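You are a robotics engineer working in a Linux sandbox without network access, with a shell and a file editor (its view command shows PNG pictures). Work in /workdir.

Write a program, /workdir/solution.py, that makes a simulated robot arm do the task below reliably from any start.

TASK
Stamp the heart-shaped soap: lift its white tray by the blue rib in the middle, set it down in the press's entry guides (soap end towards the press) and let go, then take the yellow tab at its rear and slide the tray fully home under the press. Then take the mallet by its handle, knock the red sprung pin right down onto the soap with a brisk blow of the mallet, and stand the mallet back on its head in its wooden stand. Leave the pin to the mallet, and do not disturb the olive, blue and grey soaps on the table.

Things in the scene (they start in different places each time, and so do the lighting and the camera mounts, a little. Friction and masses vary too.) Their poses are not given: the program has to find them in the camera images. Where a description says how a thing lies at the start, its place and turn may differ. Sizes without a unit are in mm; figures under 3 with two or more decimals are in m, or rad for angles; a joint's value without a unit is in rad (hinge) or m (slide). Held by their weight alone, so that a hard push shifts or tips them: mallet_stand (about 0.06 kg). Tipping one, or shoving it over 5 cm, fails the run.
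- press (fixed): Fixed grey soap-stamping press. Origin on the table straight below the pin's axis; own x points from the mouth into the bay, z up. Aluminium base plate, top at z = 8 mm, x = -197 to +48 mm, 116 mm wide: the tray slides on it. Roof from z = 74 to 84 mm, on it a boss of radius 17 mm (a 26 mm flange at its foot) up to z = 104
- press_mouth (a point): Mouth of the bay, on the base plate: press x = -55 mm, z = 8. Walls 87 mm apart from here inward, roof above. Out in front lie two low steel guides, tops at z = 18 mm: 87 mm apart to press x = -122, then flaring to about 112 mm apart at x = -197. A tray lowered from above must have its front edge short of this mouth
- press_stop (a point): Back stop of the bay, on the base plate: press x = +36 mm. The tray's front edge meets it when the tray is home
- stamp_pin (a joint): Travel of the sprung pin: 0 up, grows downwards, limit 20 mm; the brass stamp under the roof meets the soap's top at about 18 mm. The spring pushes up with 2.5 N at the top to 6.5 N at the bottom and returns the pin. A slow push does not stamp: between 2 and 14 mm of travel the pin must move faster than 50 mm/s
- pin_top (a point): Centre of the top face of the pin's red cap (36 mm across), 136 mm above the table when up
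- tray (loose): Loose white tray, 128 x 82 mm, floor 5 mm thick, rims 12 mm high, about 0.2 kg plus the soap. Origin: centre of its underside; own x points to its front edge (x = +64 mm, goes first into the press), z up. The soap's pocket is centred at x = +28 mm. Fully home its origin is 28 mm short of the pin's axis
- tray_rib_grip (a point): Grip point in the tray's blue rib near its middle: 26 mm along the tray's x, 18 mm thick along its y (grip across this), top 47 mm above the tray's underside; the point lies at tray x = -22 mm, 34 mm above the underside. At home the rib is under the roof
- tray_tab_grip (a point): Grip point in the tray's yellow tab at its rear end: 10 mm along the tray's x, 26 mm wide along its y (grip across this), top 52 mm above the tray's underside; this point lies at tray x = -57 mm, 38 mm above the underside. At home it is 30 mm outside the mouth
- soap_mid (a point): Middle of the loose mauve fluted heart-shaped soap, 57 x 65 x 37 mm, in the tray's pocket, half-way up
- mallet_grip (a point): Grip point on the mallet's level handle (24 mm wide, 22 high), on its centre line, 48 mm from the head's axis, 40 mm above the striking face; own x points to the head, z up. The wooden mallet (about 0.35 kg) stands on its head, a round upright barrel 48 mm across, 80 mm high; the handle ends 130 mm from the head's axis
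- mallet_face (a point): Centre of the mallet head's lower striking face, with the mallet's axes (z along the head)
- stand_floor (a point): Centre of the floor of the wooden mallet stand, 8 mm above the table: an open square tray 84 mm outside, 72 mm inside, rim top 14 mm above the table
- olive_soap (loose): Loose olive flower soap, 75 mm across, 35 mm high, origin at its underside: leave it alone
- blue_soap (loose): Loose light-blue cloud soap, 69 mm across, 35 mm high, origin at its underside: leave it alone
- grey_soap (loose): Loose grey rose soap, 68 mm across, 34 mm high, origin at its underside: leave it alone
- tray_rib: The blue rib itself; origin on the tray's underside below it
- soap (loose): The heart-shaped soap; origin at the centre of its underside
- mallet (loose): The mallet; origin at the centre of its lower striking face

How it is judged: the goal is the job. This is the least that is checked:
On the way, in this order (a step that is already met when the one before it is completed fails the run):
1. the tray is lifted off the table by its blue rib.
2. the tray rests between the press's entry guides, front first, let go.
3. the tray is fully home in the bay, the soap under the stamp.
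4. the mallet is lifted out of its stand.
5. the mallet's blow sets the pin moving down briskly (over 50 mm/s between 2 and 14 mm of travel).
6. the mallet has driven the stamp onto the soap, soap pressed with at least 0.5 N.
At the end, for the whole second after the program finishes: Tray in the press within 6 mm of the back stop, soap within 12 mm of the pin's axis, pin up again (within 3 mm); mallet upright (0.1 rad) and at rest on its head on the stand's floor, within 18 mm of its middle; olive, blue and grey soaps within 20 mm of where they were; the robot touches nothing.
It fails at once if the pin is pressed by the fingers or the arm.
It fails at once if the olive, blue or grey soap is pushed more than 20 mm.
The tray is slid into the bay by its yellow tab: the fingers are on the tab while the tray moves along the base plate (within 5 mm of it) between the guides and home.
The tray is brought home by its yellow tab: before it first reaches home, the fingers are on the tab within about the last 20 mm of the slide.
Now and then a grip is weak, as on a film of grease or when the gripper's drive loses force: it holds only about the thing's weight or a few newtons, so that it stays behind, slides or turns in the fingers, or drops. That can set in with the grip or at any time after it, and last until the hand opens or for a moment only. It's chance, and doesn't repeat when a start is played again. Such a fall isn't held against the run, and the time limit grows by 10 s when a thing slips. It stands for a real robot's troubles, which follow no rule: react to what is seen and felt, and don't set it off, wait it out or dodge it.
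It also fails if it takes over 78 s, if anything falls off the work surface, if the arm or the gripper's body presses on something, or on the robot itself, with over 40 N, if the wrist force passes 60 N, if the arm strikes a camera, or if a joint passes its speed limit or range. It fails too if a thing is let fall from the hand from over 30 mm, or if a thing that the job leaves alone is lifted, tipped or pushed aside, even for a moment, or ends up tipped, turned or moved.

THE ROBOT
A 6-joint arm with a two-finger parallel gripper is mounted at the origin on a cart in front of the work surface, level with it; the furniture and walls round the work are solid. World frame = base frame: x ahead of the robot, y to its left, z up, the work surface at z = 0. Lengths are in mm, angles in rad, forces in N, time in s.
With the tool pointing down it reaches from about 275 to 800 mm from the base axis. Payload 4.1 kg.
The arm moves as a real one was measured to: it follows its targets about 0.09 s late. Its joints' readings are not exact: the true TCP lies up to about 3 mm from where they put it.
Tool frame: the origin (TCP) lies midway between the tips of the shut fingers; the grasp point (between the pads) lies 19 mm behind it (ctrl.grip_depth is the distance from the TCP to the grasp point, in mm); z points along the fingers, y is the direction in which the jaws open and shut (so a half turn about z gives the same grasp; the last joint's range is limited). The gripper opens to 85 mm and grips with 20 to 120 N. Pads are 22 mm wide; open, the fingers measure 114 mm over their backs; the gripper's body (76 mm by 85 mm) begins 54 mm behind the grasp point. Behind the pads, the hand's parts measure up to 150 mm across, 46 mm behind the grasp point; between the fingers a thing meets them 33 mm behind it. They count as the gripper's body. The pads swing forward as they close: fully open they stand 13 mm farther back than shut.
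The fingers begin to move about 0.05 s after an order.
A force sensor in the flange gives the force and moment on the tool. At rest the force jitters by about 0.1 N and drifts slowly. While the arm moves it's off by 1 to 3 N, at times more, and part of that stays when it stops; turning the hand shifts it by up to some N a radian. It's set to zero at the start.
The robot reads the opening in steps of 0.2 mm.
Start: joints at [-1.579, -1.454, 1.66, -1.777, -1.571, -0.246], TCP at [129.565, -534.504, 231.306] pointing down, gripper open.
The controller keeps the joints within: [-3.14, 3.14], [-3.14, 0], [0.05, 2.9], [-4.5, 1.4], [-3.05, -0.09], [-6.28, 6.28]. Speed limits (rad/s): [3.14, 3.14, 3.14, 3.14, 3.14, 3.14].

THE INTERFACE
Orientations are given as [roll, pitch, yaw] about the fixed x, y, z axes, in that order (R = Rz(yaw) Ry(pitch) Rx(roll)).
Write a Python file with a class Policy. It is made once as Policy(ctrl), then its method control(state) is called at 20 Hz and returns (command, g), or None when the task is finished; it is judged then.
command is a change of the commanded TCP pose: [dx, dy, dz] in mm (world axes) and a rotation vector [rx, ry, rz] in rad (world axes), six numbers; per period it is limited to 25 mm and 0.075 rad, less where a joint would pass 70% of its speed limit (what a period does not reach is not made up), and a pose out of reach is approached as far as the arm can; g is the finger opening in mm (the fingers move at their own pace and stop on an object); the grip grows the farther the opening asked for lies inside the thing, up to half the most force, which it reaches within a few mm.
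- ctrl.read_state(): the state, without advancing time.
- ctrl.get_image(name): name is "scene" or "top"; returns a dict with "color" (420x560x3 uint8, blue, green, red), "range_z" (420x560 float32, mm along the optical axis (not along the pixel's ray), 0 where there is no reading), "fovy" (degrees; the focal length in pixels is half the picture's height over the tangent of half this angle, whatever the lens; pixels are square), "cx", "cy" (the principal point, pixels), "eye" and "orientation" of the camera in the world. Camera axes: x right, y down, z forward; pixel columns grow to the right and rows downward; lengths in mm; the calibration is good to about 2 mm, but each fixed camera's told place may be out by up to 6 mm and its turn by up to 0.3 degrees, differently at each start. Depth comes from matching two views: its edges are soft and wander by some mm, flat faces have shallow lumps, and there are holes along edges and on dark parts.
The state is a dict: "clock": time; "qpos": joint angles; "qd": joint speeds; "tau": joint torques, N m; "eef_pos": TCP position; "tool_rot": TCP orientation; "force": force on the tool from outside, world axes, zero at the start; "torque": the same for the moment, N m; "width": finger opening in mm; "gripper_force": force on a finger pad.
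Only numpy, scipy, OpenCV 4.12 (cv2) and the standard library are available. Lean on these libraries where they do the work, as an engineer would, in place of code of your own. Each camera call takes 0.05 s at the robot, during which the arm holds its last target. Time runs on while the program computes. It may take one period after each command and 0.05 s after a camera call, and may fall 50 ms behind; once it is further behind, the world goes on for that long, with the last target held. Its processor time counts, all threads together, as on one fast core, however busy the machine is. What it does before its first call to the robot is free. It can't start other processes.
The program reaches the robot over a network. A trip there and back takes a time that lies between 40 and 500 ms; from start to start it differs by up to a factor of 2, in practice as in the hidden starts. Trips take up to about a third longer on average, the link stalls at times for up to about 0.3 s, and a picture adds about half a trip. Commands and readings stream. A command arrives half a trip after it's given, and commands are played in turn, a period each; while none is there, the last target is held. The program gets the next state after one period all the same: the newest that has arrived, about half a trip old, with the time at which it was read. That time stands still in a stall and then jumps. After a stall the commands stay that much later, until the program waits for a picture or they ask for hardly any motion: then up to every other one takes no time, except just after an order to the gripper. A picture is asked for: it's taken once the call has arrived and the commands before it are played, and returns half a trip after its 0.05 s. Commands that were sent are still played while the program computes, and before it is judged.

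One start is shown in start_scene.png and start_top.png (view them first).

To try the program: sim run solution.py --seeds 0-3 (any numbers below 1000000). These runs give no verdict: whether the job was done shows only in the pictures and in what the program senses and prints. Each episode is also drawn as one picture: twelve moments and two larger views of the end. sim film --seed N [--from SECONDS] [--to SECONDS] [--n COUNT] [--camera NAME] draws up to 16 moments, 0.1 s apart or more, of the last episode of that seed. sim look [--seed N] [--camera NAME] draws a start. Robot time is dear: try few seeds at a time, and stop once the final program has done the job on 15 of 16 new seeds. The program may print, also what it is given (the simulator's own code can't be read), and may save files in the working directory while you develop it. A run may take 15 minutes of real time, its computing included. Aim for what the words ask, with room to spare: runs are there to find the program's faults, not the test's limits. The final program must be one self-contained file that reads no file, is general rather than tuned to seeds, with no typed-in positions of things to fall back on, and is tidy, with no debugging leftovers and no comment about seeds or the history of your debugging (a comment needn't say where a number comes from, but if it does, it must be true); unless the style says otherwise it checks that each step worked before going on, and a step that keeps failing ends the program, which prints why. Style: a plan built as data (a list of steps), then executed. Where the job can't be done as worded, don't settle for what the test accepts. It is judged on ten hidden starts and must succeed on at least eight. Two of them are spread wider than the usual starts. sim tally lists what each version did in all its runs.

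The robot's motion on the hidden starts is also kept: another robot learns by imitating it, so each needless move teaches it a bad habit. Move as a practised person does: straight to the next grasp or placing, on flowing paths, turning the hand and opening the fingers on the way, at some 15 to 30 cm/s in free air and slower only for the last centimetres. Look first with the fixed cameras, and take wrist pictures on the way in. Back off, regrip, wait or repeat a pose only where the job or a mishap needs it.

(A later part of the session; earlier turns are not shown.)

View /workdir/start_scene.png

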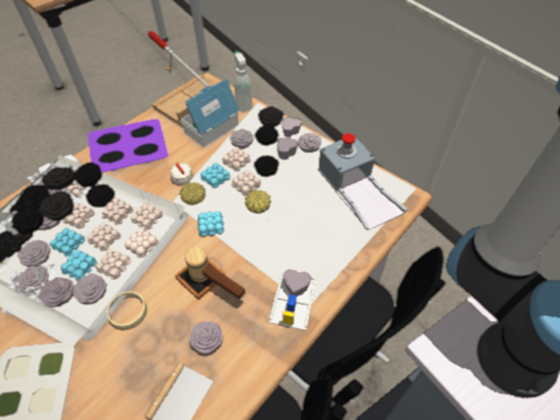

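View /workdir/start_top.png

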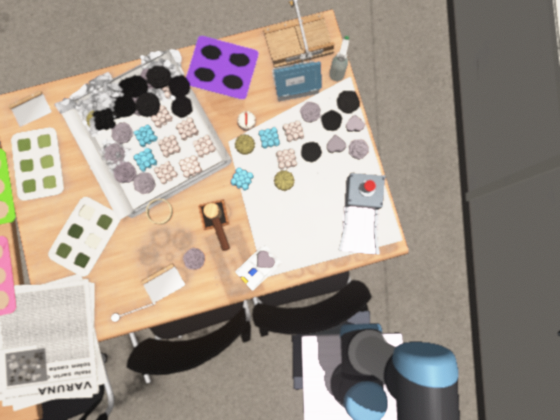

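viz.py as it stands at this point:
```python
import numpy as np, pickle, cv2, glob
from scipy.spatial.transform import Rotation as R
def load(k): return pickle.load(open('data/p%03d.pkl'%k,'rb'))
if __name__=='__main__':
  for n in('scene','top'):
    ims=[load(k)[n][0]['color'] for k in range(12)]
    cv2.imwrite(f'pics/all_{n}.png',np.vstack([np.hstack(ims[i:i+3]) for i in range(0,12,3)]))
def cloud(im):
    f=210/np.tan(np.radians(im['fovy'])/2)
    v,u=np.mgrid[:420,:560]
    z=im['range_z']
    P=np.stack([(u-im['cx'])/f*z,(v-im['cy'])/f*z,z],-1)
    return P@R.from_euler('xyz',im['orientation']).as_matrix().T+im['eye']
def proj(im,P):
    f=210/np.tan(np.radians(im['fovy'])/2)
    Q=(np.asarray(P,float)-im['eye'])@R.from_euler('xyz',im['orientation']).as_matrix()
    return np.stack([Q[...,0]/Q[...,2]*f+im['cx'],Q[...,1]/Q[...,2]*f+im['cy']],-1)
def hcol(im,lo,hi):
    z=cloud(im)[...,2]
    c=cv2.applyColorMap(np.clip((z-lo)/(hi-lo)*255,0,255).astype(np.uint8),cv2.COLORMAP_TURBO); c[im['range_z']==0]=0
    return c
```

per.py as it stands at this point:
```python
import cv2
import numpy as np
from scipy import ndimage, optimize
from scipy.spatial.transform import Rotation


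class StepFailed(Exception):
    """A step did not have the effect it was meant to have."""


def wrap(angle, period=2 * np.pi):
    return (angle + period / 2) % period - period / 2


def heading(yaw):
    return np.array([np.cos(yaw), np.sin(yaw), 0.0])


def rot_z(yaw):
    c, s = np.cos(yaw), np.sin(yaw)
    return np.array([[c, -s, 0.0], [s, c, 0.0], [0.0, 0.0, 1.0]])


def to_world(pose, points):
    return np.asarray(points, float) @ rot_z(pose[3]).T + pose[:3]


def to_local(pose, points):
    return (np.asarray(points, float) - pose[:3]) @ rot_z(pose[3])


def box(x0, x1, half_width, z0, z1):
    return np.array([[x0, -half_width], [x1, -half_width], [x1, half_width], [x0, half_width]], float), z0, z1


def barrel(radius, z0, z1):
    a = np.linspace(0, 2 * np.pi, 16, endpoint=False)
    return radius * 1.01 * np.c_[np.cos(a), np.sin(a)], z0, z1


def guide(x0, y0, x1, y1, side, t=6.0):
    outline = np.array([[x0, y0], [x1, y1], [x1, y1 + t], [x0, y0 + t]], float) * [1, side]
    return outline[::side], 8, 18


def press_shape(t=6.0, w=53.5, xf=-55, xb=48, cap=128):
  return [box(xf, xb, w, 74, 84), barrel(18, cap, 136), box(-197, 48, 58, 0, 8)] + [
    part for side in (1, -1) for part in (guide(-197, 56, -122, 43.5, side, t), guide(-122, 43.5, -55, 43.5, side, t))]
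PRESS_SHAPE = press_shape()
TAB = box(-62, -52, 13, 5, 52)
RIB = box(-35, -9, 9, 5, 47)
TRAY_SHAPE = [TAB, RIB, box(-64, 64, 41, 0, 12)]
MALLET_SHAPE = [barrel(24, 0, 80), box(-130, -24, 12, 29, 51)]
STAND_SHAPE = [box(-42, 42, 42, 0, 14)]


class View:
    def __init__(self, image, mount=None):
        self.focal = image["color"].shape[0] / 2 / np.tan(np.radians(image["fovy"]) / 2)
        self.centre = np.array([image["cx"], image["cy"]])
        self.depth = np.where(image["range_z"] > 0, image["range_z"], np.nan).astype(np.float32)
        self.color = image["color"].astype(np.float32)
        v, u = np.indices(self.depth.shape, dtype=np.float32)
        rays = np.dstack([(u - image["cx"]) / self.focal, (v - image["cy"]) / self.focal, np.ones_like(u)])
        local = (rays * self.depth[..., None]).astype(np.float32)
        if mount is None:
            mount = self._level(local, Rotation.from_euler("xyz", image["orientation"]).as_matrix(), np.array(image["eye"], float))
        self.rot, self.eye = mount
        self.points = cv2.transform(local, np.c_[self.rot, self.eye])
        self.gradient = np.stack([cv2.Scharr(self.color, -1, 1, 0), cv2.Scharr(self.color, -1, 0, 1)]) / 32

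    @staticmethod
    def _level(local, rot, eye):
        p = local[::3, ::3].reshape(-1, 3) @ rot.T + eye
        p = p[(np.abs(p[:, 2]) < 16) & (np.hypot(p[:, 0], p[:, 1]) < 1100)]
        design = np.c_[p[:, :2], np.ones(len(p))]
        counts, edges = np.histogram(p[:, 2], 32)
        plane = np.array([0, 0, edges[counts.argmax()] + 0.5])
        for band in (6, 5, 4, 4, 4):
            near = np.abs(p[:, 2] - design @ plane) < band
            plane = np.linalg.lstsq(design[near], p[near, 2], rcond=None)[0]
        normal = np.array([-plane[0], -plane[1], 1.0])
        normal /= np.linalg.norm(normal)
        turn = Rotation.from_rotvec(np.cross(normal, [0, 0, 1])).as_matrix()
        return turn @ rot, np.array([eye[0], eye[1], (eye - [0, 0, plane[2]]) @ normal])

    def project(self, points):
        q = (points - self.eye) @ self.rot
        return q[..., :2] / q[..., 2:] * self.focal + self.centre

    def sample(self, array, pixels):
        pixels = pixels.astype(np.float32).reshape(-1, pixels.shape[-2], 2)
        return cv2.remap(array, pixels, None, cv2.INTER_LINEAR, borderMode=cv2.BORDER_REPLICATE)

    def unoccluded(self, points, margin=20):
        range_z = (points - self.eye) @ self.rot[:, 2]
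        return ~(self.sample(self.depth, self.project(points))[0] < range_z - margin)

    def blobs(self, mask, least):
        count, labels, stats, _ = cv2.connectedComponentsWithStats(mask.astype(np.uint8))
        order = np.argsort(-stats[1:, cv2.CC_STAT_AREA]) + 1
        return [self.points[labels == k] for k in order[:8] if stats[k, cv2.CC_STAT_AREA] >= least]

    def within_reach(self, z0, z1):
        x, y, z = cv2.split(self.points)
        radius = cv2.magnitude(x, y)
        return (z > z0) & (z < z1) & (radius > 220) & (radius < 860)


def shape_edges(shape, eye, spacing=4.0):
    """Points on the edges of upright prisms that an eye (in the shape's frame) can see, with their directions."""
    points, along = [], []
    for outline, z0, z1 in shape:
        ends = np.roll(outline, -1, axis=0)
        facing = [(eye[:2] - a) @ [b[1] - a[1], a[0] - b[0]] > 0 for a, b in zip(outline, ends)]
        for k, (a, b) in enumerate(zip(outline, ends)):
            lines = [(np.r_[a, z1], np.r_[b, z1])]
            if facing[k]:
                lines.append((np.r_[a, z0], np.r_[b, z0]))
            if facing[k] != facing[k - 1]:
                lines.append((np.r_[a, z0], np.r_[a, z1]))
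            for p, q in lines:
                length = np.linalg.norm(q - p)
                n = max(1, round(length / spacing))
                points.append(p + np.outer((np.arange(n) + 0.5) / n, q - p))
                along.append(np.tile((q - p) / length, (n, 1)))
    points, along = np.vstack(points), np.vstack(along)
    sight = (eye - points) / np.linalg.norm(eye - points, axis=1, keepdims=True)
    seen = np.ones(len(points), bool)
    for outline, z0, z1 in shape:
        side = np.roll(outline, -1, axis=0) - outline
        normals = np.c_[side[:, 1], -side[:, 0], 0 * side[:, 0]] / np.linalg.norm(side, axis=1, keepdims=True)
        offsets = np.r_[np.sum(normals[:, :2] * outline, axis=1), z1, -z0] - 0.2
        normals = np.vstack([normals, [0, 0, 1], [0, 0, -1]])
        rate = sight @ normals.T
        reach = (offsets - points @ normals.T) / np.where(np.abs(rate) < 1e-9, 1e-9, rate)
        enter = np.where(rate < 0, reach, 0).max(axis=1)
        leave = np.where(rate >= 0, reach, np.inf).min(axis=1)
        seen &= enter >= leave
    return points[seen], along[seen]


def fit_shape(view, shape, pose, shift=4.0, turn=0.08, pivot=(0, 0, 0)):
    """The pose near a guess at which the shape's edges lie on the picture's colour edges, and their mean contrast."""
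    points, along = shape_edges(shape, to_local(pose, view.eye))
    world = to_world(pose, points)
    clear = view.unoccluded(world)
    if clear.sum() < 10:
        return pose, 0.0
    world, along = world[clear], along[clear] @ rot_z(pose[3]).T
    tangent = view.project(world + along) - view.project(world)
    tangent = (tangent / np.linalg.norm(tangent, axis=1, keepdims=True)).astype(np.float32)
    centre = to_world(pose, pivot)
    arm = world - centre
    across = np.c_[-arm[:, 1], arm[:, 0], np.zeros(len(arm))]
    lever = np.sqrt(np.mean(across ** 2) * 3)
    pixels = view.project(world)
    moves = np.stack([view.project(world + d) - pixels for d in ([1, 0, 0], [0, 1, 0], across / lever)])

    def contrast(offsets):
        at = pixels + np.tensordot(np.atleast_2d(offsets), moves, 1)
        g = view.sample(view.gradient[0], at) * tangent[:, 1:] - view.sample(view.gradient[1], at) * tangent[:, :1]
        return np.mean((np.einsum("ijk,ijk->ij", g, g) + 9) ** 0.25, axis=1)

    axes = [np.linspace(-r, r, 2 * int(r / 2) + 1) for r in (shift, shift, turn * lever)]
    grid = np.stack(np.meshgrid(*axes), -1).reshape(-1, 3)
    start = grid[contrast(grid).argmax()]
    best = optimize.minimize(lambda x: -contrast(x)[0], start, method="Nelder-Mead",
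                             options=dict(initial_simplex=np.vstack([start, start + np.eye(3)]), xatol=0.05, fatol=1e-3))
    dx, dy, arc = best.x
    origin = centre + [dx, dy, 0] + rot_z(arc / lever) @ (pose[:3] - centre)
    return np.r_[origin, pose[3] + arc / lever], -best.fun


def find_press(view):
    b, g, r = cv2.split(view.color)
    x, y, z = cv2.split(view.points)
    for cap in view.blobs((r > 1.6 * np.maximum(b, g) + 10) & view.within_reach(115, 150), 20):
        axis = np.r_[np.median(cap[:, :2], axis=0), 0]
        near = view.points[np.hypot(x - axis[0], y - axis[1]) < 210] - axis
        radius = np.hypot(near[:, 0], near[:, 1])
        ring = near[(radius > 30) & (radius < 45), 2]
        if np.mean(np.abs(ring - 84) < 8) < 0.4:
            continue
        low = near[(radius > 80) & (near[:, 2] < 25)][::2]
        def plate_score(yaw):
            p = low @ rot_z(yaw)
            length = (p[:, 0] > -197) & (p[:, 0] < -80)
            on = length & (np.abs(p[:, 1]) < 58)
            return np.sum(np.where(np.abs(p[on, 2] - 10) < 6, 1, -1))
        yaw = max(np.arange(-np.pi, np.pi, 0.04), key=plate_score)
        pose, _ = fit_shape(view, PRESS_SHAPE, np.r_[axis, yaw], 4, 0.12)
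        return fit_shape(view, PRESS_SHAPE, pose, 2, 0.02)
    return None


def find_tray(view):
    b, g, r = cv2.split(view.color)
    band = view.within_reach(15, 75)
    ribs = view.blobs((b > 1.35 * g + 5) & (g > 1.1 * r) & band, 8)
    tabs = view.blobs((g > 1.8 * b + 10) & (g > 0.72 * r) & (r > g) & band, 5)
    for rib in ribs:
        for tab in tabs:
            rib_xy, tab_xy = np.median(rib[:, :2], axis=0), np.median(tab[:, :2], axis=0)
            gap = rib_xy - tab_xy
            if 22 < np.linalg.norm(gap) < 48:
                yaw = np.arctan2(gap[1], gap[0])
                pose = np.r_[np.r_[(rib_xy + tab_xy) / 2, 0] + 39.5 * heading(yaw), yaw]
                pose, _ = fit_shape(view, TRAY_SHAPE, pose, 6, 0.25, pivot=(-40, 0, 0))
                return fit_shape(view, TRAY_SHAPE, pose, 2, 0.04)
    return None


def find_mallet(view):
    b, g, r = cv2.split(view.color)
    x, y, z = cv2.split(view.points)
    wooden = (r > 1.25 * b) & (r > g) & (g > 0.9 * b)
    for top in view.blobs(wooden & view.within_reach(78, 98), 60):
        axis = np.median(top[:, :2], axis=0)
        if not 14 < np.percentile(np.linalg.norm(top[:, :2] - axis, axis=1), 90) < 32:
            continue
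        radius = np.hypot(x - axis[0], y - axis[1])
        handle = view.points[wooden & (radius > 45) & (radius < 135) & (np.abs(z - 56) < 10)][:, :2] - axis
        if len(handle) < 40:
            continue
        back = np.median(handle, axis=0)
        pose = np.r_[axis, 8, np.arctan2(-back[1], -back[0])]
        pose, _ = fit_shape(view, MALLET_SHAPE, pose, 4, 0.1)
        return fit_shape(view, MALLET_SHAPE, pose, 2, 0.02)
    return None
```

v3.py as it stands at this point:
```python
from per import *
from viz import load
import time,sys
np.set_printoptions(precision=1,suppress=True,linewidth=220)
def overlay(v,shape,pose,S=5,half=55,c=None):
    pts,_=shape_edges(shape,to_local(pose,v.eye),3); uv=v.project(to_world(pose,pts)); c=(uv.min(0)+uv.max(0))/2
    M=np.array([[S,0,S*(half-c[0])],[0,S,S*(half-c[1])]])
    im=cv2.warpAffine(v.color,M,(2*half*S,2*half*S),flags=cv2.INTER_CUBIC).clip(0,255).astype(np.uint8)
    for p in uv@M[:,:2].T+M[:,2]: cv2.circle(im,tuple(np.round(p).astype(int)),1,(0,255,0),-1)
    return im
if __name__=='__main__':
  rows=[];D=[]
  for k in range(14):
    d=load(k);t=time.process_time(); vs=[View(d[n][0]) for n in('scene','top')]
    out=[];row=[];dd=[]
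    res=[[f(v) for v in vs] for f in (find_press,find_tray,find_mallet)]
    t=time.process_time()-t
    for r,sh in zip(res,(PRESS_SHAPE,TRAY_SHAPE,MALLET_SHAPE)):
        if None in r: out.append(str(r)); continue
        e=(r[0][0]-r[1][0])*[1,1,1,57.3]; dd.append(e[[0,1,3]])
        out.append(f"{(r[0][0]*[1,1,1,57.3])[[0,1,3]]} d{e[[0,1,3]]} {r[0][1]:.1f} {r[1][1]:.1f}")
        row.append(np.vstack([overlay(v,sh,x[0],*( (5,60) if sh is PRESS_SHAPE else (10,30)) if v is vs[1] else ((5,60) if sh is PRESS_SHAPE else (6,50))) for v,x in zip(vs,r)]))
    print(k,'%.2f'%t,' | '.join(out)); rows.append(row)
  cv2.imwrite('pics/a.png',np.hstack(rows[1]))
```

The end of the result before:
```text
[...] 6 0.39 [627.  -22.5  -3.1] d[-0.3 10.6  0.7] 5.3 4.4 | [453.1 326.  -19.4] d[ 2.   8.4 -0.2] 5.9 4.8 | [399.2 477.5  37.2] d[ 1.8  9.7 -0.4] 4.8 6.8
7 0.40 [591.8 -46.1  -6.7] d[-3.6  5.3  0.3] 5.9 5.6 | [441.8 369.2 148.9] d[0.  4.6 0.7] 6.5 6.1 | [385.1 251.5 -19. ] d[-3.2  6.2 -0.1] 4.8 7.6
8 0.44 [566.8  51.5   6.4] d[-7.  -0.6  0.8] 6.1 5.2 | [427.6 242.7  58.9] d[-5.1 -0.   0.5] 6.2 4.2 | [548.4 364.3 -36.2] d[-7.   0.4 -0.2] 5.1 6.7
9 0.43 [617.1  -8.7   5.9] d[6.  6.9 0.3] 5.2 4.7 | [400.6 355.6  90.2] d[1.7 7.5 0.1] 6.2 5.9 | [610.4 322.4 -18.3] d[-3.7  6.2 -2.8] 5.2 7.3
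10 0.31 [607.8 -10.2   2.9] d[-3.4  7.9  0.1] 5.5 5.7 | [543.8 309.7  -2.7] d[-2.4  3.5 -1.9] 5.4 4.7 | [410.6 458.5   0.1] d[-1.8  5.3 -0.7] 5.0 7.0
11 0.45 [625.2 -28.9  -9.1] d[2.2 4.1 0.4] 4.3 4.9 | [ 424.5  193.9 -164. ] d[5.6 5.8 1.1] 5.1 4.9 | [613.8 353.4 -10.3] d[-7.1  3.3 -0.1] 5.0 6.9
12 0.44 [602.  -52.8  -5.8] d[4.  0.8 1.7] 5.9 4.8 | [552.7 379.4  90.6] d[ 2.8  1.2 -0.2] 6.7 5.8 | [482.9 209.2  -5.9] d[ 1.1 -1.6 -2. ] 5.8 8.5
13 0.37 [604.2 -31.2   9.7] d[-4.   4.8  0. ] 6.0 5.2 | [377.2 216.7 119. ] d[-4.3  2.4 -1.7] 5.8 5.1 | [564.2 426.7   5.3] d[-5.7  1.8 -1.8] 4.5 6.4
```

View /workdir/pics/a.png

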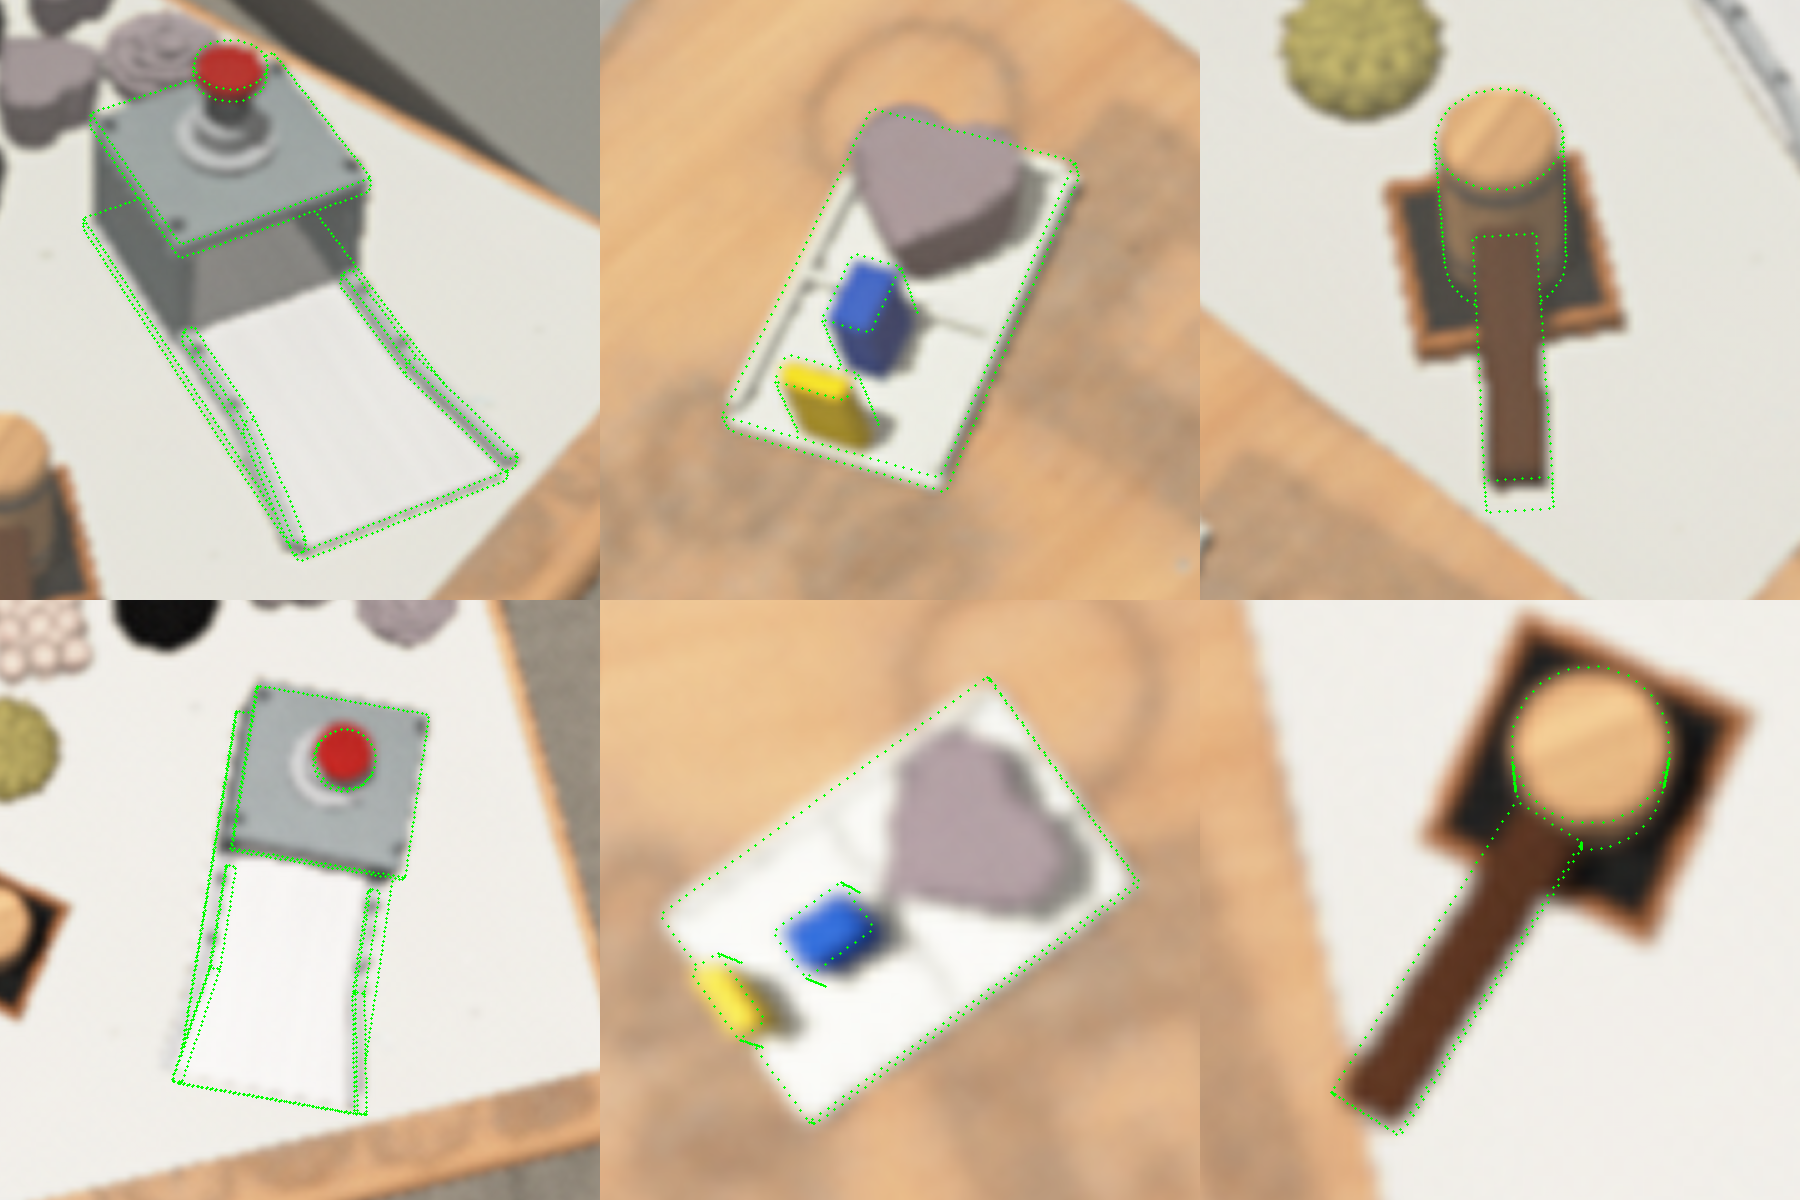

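```bash
cd /workdir; python3 - <<'E'
s=open('per.py').read()
s=s.replace("""        self.gradient = np.stack([cv2.Scharr(self.color, -1, 1, 0), cv2.Scharr(self.color, -1, 0, 1)]) / 32""",
"""        light = cv2.LUT(image["color"], LINEAR_LIGHT)
        self.gradient = [cv2.Scharr(light, -1, 1, 0, scale=1 / 32), cv2.Scharr(light, -1, 0, 1, scale=1 / 32)]""")
s=s.replace("class StepFailed","LINEAR_LIGHT = (255 * np.linspace(0, 1, 256) ** 2.2).astype(np.float32)\n\n\nclass StepFailed")
s=s.replace("box(xf, xb, w, 74, 84)","box(xf, xb, w, 8, 84)")
open('per.py','w').write(s)
s=open('v3.py').read()
s=s.replace("cv2.warpAffine(v.color,","cv2.warpAffine((255*(v.color/255)**2.2).astype(np.float32),")
open('v3.py','w').write(s)
E
OMP_NUM_THREADS=1 python3 v3.py
cat > v4.py <<'E'
from per import *
from viz import load
np.set_printoptions(precision=2,suppress=True,linewidth=220)
# straightness of long edges
for k in (0,1,3):
  for n,a,b in (('top',(100,335),(410,252)),('top',(452,5),(484,415)),('scene',(400,5),(555,80)),('scene',(250,415),(425,215))):
    v=View(load(k)[n][0]); G=np.hypot(np.linalg.norm(v.gradient[0],axis=2),np.linalg.norm(v.gradient[1],axis=2))
    a,b=np.array(a,float),np.array(b,float); t=np.linspace(0,1,120); nn=np.array([b[1]-a[1],a[0]-b[0]]);nn/=np.linalg.norm(nn)
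    best=max(((np.sqrt(v.sample(G,a+np.outer(t,b-a)+np.outer(o0+(o1-o0)*t,nn))).mean(),o0,o1) for o0 in range(-25,26) for o1 in range(-25,26)))
    base=a+np.outer(t,b-a)+np.outer(best[1]+(best[2]-best[1])*t,nn)
    o=np.arange(-2.5,2.5,.05); prof=v.sample(G,base[None]+o[:,None,None]*nn); w=prof**4; e=(w*o[:,None]).sum(0)/w.sum(0)
    print(k,n,np.median(e.reshape(8,-1),axis=1))
E
python3 v4.py
```

View /workdir/pics/a.png

```text
0 0.39 [641.9  50.5  10.4] d[ 5.3 -2.7  0.8] 7.0 6.8 | [ 415.1  302.1 -153. ] d[ 5.  -3.4  0.9] 7.1 5.6 | [544.6 203.6  -1.1] d[ 5.2 -5.2 -1.9] 6.2 9.0
1 0.45 [616.5  12.  -11.3] d[-8.7 -0.8  0.4] 6.2 5.9 | [479.3 455.9 -52.2] d[-7.4 -2.6  1.2] 7.3 8.3 | [520.2 220.7 -32.1] d[-9.2 -2.7 -1.1] 5.6 8.3
2 0.43 [595.6  49.2  -6.5] d[-1.4  6.7  0.3] 7.0 6.2 | [579.7 331.7 -47.6] d[-1.5  5.8 -1.3] 6.7 6.4 | [431.  250.  -28.2] d[-3.1  6.9 -1.2] 5.3 8.4
3 0.44 [610.9 -12.   -9.1] d[-4.5  4.3 -0.4] 6.0 6.6 | [498.5 479.1 -70.7] d[-6.9  1.9 -0.3] 7.1 7.7 | [505.9 292.1 -11.4] d[-8.5  1.6 -2.4] 5.7 7.9
4 0.39 [552.8 115.8  -4.6] d[4.8 4.6 1.3] 7.6 5.9 | [378.6 294.1 -24. ] d[3.  4.  0.5] 7.8 6.0 | [565.2 374.5 -23. ] d[-1.4  3.4 -1.8] 4.7 7.4
5 0.30 [634.2 -17.9  -6.1] d[2.5 3.3 1.7] 6.9 5.6 | [ 431.6  266.5 -150.9] d[1.  0.7 1.7] 6.7 5.5 | [524.9 430.4  -9.1] d[-1.7 -2.4 -4.6] 4.8 6.5
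6 0.35 [627.1 -21.9  -3. ] d[ 0.2 10.9  0.8] 6.4 5.3 | [452.9 325.7 -19.4] d[ 1.1  8.2 -0.1] 7.1 6.0 | [399.5 476.6  36.5] d[ 2.4  8.4 -1.5] 4.6 6.7
7 0.27 [592.4 -45.5  -6.6] d[-3.   6.1  0.5] 7.3 6.8 | [442.  369.2 148.8] d[0.3 4.4 0.5] 7.9 7.3 | [385.6 251.5 -18.9] d[-3.5  6.1 -0.2] 4.7 6.9
8 0.36 [566.8  51.7   6.5] d[-6.7 -0.8  0.7] 7.4 6.4 | [427.5 242.5  58.9] d[-5.  -0.   0.9] 7.5 5.2 | [548.1 364.1 -36.6] d[-7.4  0.1 -0.4] 4.6 6.1
9 0.37 [617.5  -8.2   6.1] d[1.5 7.  0.8] 6.7 5.9 | [400.6 355.4  90.3] d[1.8 7.3 0.1] 7.5 7.3 | [610.3 322.5 -18.3] d[-4.7  5.6 -3.7] 5.5 7.1
10 0.41 [608.2  -9.5   3.3] d[-3.4  8.2  0.4] 6.5 7.0 | [543.7 309.2  -2.4] d[-2.5  3.  -1.6] 6.5 6.0 | [410.7 458.9   0.3] d[-1.7  5.3 -0.8] 4.7 7.3
11 0.49 [624.2 -28.3  -9. ] d[1.1 4.4 0.4] 4.9 6.1 | [ 425.1  194.1 -164.6] d[6.1 5.5 0.4] 5.9 6.0 | [619.2 351.4 -11.4] d[-2.2  1.1 -1.5] 4.5 6.4
12 0.45 [601.6 -52.3  -6. ] d[4.3 0.3 1.1] 7.1 6.3 | [552.9 379.   90.8] d[ 2.9  0.4 -0.2] 7.9 7.2 | [482.8 209.3  -5.3] d[ 0.8 -1.6 -1.6] 5.7 8.8
13 0.30 [603.9 -30.5  10. ] d[-4.7  4.6  0. ] 6.9 6.6 | [377.6 216.8 119.2] d[-4.   2.6 -1.1] 7.0 6.7 | [564.  426.8   5.3] d[-5.7  1.9 -2. ] 3.9 6.1
0 top [ 0.88  0.3   0.09 -0.04 -0.15 -0.04  0.44  0.61]
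0 top [-0.49 -0.38 -0.29 -0.19 -0.09 -0.06  0.03  0.08]
0 scene [ 0.43  0.32  0.24  0.23  0.15  0.11  0.06 -0.01]
0 scene [ 0.19  0.13 -0.92 -0.43 -0.26  0.18  0.56  0.43]
1 top [ 0.67  0.11 -0.15 -0.25 -0.28 -0.16 -0.02  0.42]
1 top [-0.29 -0.21 -0.11 -0.    0.09  0.13  0.29  0.38]
1 scene [ 0.33  0.16  0.23  0.08  0.11 -0.04 -0.07 -0.1 ]
1 scene [ 0.16  0.14 -0.84 -0.27 -0.11  0.11  0.43  0.19]
3 top [ 0.44 -0.23 -0.46 -0.51 -0.65 -0.55 -0.31  0.18]
3 top [-0.39 -0.29 -0.2  -0.17 -0.09  0.01  0.04  0.16]
3 scene [ 0.47  0.37  0.29  0.2   0.1  -0.01 -0.08 -0.14]
3 scene [-0.07 -0.23 -0.68  0.88 -0.06  0.05  0.24  0.21]
```

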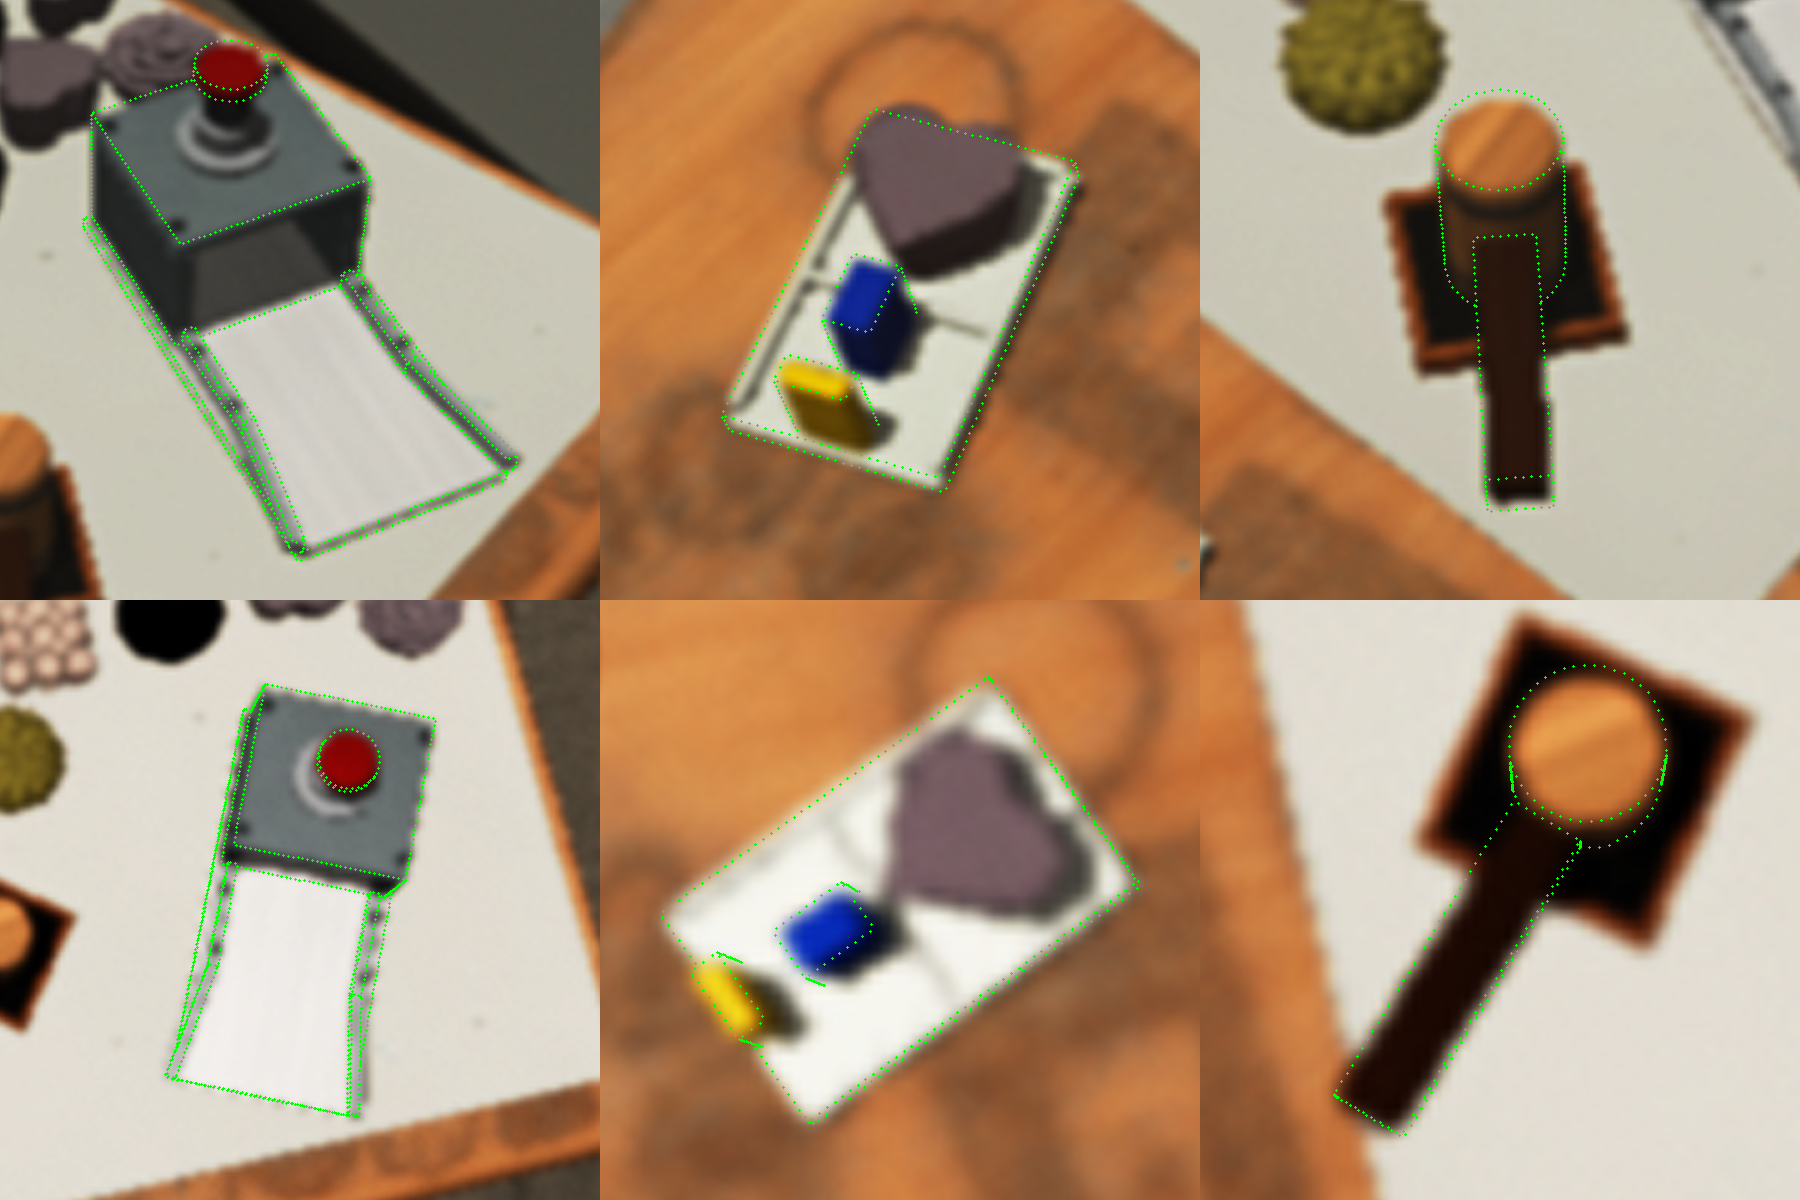

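```bash
cd /workdir; cat > v5.py <<'E'
from per import *
from viz import load
np.set_printoptions(precision=2,suppress=True,linewidth=220)
V=[[View(load(k)[n][0]) for n in('scene','top')] for k in range(14)]
PP=[[find_press(v)[0] for v in vs] for vs in V]
TT=[[find_tray(v)[0] for v in vs] for vs in V]
MM=[[find_mallet(v)[0] for v in vs] for vs in V]
def rect(j,poses,z,xr,yr,S):
    gx,gy=np.meshgrid(np.arange(*xr,1/S)[::-1],np.arange(*yr,1/S)[::-1],indexing='ij')
    acc=0
    for vs,p in zip(V,poses):
        v=vs[j]; acc=acc+v.sample(v.color,v.project(to_world(p[j],np.dstack([gx,gy,0*gx+z]))))
    im=(acc/len(V)).astype(np.uint8)
    f=lambda x,y:(int(round((yr[1]-y)*S-1)),int(round((xr[1]-x)*S-1)))
    return im,f
def draw(im,f,shape,z):
    for o,z0,z1 in shape:
        if z in(z0,z1): cv2.polylines(im,[np.array([f(*p) for p in o])],True,(0,200,0),1)
    return im
row=[draw(*rect(j,PP,z,(-210,65),(-75,75),3),PRESS_SHAPE,z) for j,z in((0,8),(0,18),(0,84),(1,18))]
a=np.hstack(row)
row=[draw(*rect(j,TT,z,(-80,80),(-50,50),3),TRAY_SHAPE,z) for j,z in((0,12),(0,52),(1,12),(1,52))]+[draw(*rect(j,MM,z,(-135,25),(-50,50),3),MALLET_SHAPE,z) for j,z in((0,51),(1,51))]
cv2.imwrite('pics/a.png',np.vstack([a,np.hstack(row)]))
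E
python3 v5.py
```

View /workdir/pics/a.png

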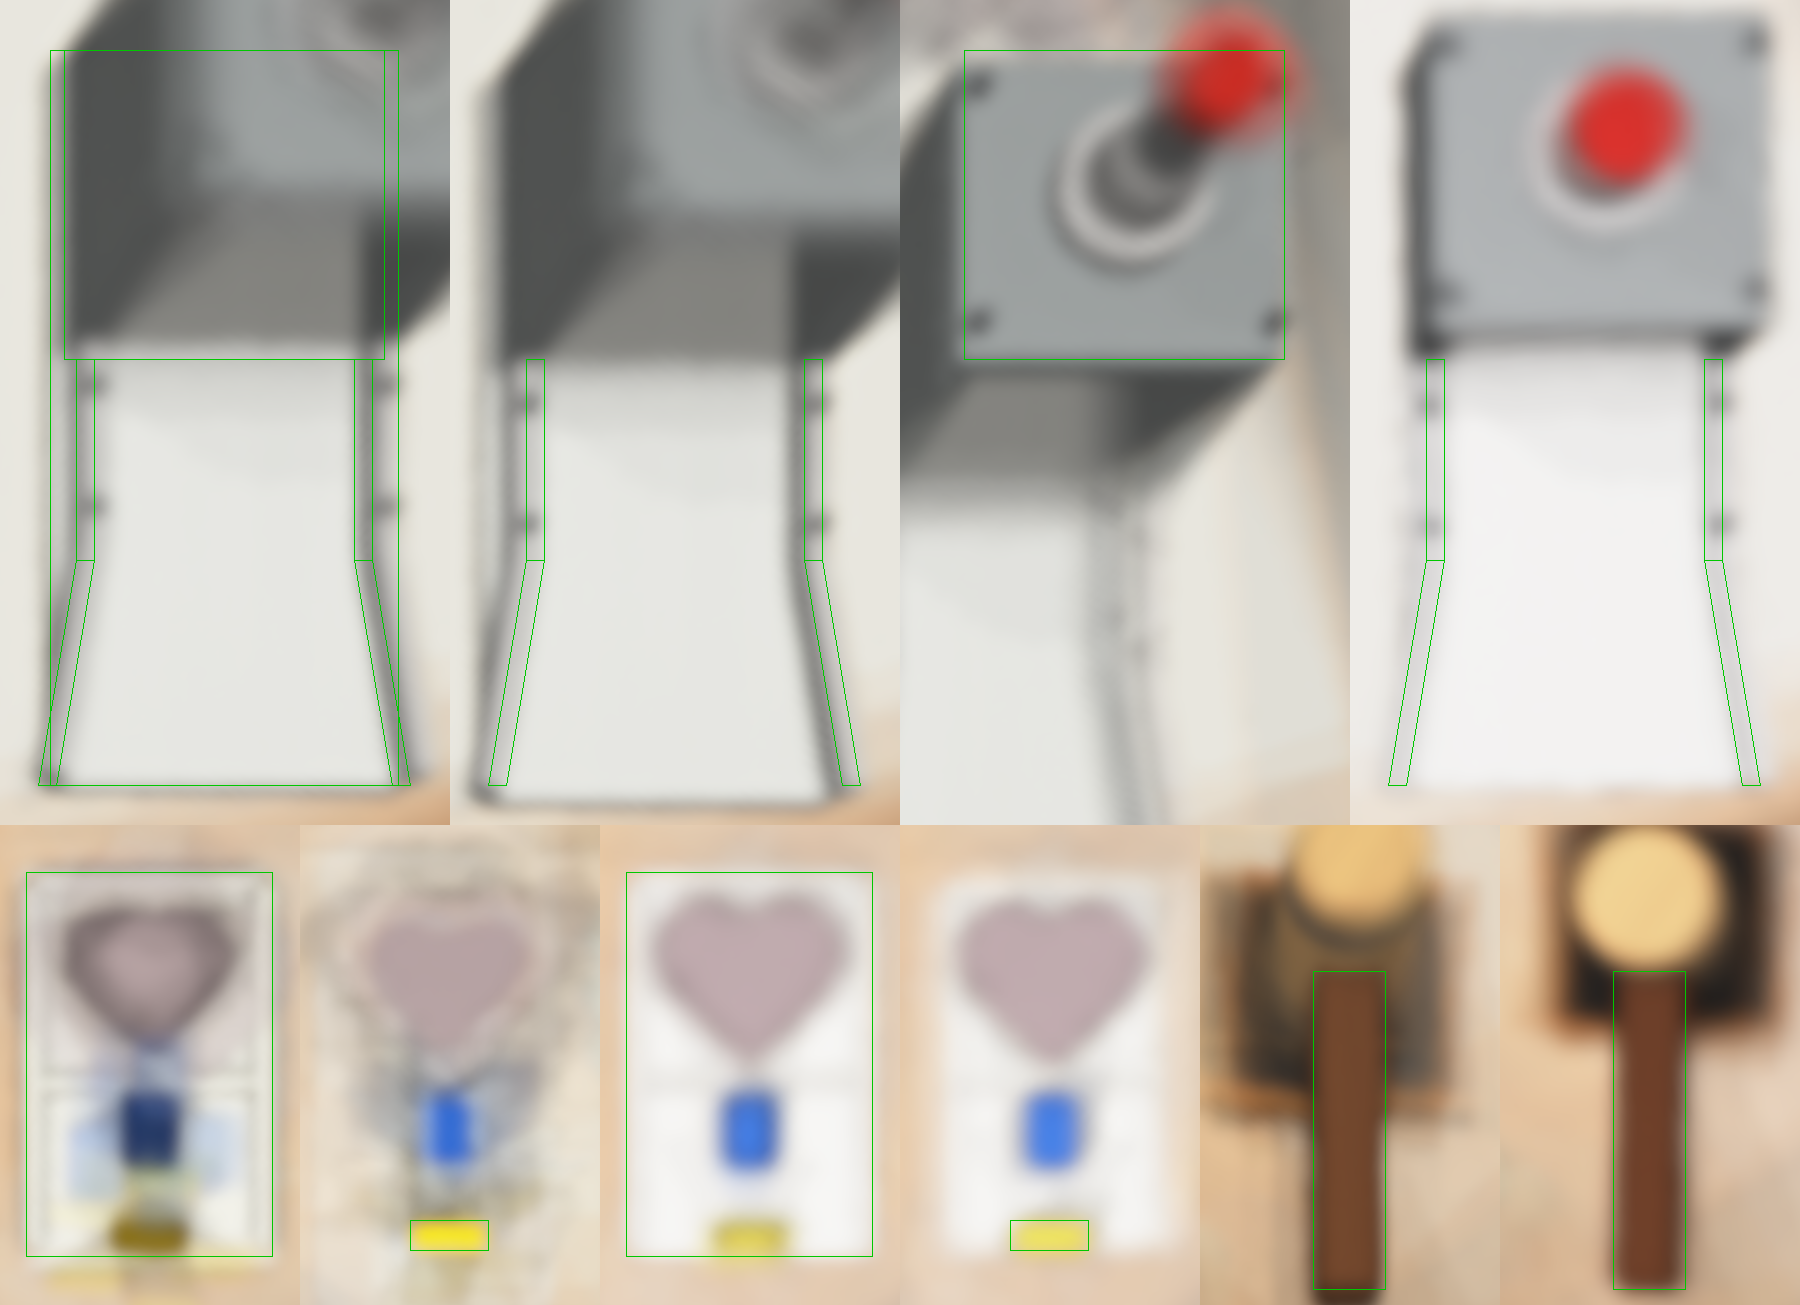

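```bash
cd /workdir; cat > v6.py <<'E'
from per import *
from viz import load
np.set_printoptions(precision=2,suppress=True,linewidth=220)
V=[[View(load(k)[n][0]) for n in('scene','top')] for k in range(14)]
PP=[[find_press(v)[0] for v in vs] for vs in V]
def slab(x0,y0,x1,y1,side,t,z0,z1):
    return (np.array([[x0, y0], [x1, y1], [x1, y1 + t], [x0, y0 + t]], float) * [1, side])[::side],z0,z1
def shape(t=10,w=53.5,xf=-55,xb=46,cap=128,fl=56,t2=10,H=84,r=18):
    return [box(xf,xb,w-.3,74,H),barrel(r,cap,136),box(-197,48,58,0,8)]+[p for s in(1,-1) for p in(slab(xf+.3,43.5,xb-.3,43.5,s,w-43.5,8,H-.3),slab(-122,43.5,-55,43.5,s,t,8,18),slab(-197,fl,-122,43.5,s,t2,8,18))]
def ev(**kw):
    sh=shape(**kw); r=[[fit_shape(v,sh,fit_shape(v,sh,p,2,.02)[0],2,.02) for v,p in zip(vs,ps)] for vs,ps in zip(V,PP)]
    sc=np.array([[x[1] for x in y] for y in r]).mean(0); P=np.array([[x[0] for x in y] for y in r])*[1,1,1,57.3]
    d=P[:,0]-P[:,1]
    print(kw,sc,'scene',(P[:,0]-np.array(PP)[:,0]*[1,1,1,57.3]).mean(0)[[0,1,3]],'d',d.mean(0)[[0,1,3]],d[:,3].std().round(2)); return d
print(ev())
for k,vals in dict(t=(6,8,12),t2=(6,8,12),w=(51.5,52.5,54.5),xf=(-57,-53,-51),xb=(42,44,48),cap=(124,126,130),fl=(55,57),H=(82,86),r=(16,17)).items():
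    for x in vals: ev(**{k:x})
E
OMP_NUM_THREADS=1 python3 v6.py
```

```text
{} [6.63 6.45] scene [0.13 0.11 0.06] d [-0.59  4.07  0.61] 1.25
[[ 4.58 -3.39  0.    1.14]
 [-8.9   0.7   0.   -0.56]
 [ 2.37  5.96  0.    0.13]
 [-5.29  4.91  0.   -1.11]
 [ 4.77  6.41  0.   -0.16]
 [ 1.91  3.33  0.    2.29]
 [-0.38 10.89  0.    1.95]
 [-3.16  5.57  0.    0.92]
 [-6.99 -0.35  0.    0.92]
 [ 5.43  6.59  0.    1.46]
 [-3.53  8.01  0.    1.02]
 [ 2.25  3.47  0.   -2.41]
 [ 4.13  0.15  0.    1.8 ]
 [-5.51  4.67  0.    1.12]]
{'t': 6} [6.59 6.39] scene [0.11 0.27 0.11] d [-0.5   4.21  0.72] 1.25
{'t': 8} [6.65 6.43] scene [0.13 0.29 0.12] d [-0.42  4.12  0.4 ] 1.15
{'t': 12} [6.51 6.44] scene [0.16 0.27 0.13] d [-0.51  4.13  0.9 ] 1.17
{'t2': 6} [6.57 6.39] scene [0.11 0.05 0.06] d [-0.58  3.88  0.63] 1.0
{'t2': 8} [6.6 6.4] scene [ 0.2   0.01 -0.02] d [-0.55  3.98  0.57] 1.1
{'t2': 12} [6.57 6.46] scene [0.07 0.19 0.22] d [-0.62  4.04  0.69] 1.24
{'w': 51.5} [6.45 6.23] scene [0.16 0.07 0.11] d [-0.46  4.66  0.93] 1.32
{'w': 52.5} [6.56 6.35] scene [0.19 0.11 0.05] d [-0.49  4.24  0.68] 1.3
{'w': 54.5} [6.66 6.51] scene [ 0.11 -0.    0.  ] d [-0.59  3.73  0.72] 1.22
{'xf': -57} [6.61 6.46] scene [0.73 0.16 0.07] d [-0.17  3.84  0.62] 1.28
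{'xf': -53} [6.59 6.42] scene [-0.45  0.16  0.05] d [-0.96  4.2   0.64] 1.23
{'xf': -51} [6.53 6.34] scene [-0.61  0.02  0.  ] d [-0.3   4.08  0.45] 1.12
{'xb': 42} [6.57 6.34] scene [0.61 0.28 0.14] d [-1.58  4.44  0.74] 1.34
{'xb': 44} [6.61 6.41] scene [0.34 0.19 0.08] d [-1.03  4.14  0.72] 1.27
{'xb': 48} [6.61 6.46] scene [-0.2   0.06  0.01] d [-0.35  3.89  0.64] 1.2
{'cap': 124} [6.61 6.45] scene [0.14 0.09 0.04] d [-0.56  3.97  0.68] 1.24
{'cap': 126} [6.62 6.45] scene [0.16 0.09 0.05] d [-0.55  4.04  0.59] 1.25
{'cap': 130} [6.64 6.45] scene [0.16 0.11 0.05] d [-0.53  4.05  0.6 ] 1.25
{'fl': 55} [6.62 6.45] scene [0.2  0.08 0.03] d [-0.5   3.98  0.56] 1.13
{'fl': 57} [6.62 6.45] scene [0.1  0.1  0.09] d [-0.56  3.95  0.81] 1.31
{'H': 82} [6.64 6.43] scene [ 0.67 -0.41 -0.13] d [-0.17  3.72  0.48] 1.22
{'H': 86} [6.56 6.46] scene [-0.3   0.61  0.21] d [-0.87  4.33  0.8 ] 1.24
{'r': 16} [6.64 6.44] scene [0.19 0.13 0.06] d [-0.5   4.09  0.6 ] 1.25
{'r': 17} [6.64 6.45] scene [0.17 0.12 0.07] d [-0.55  4.08  0.62] 1.26
```

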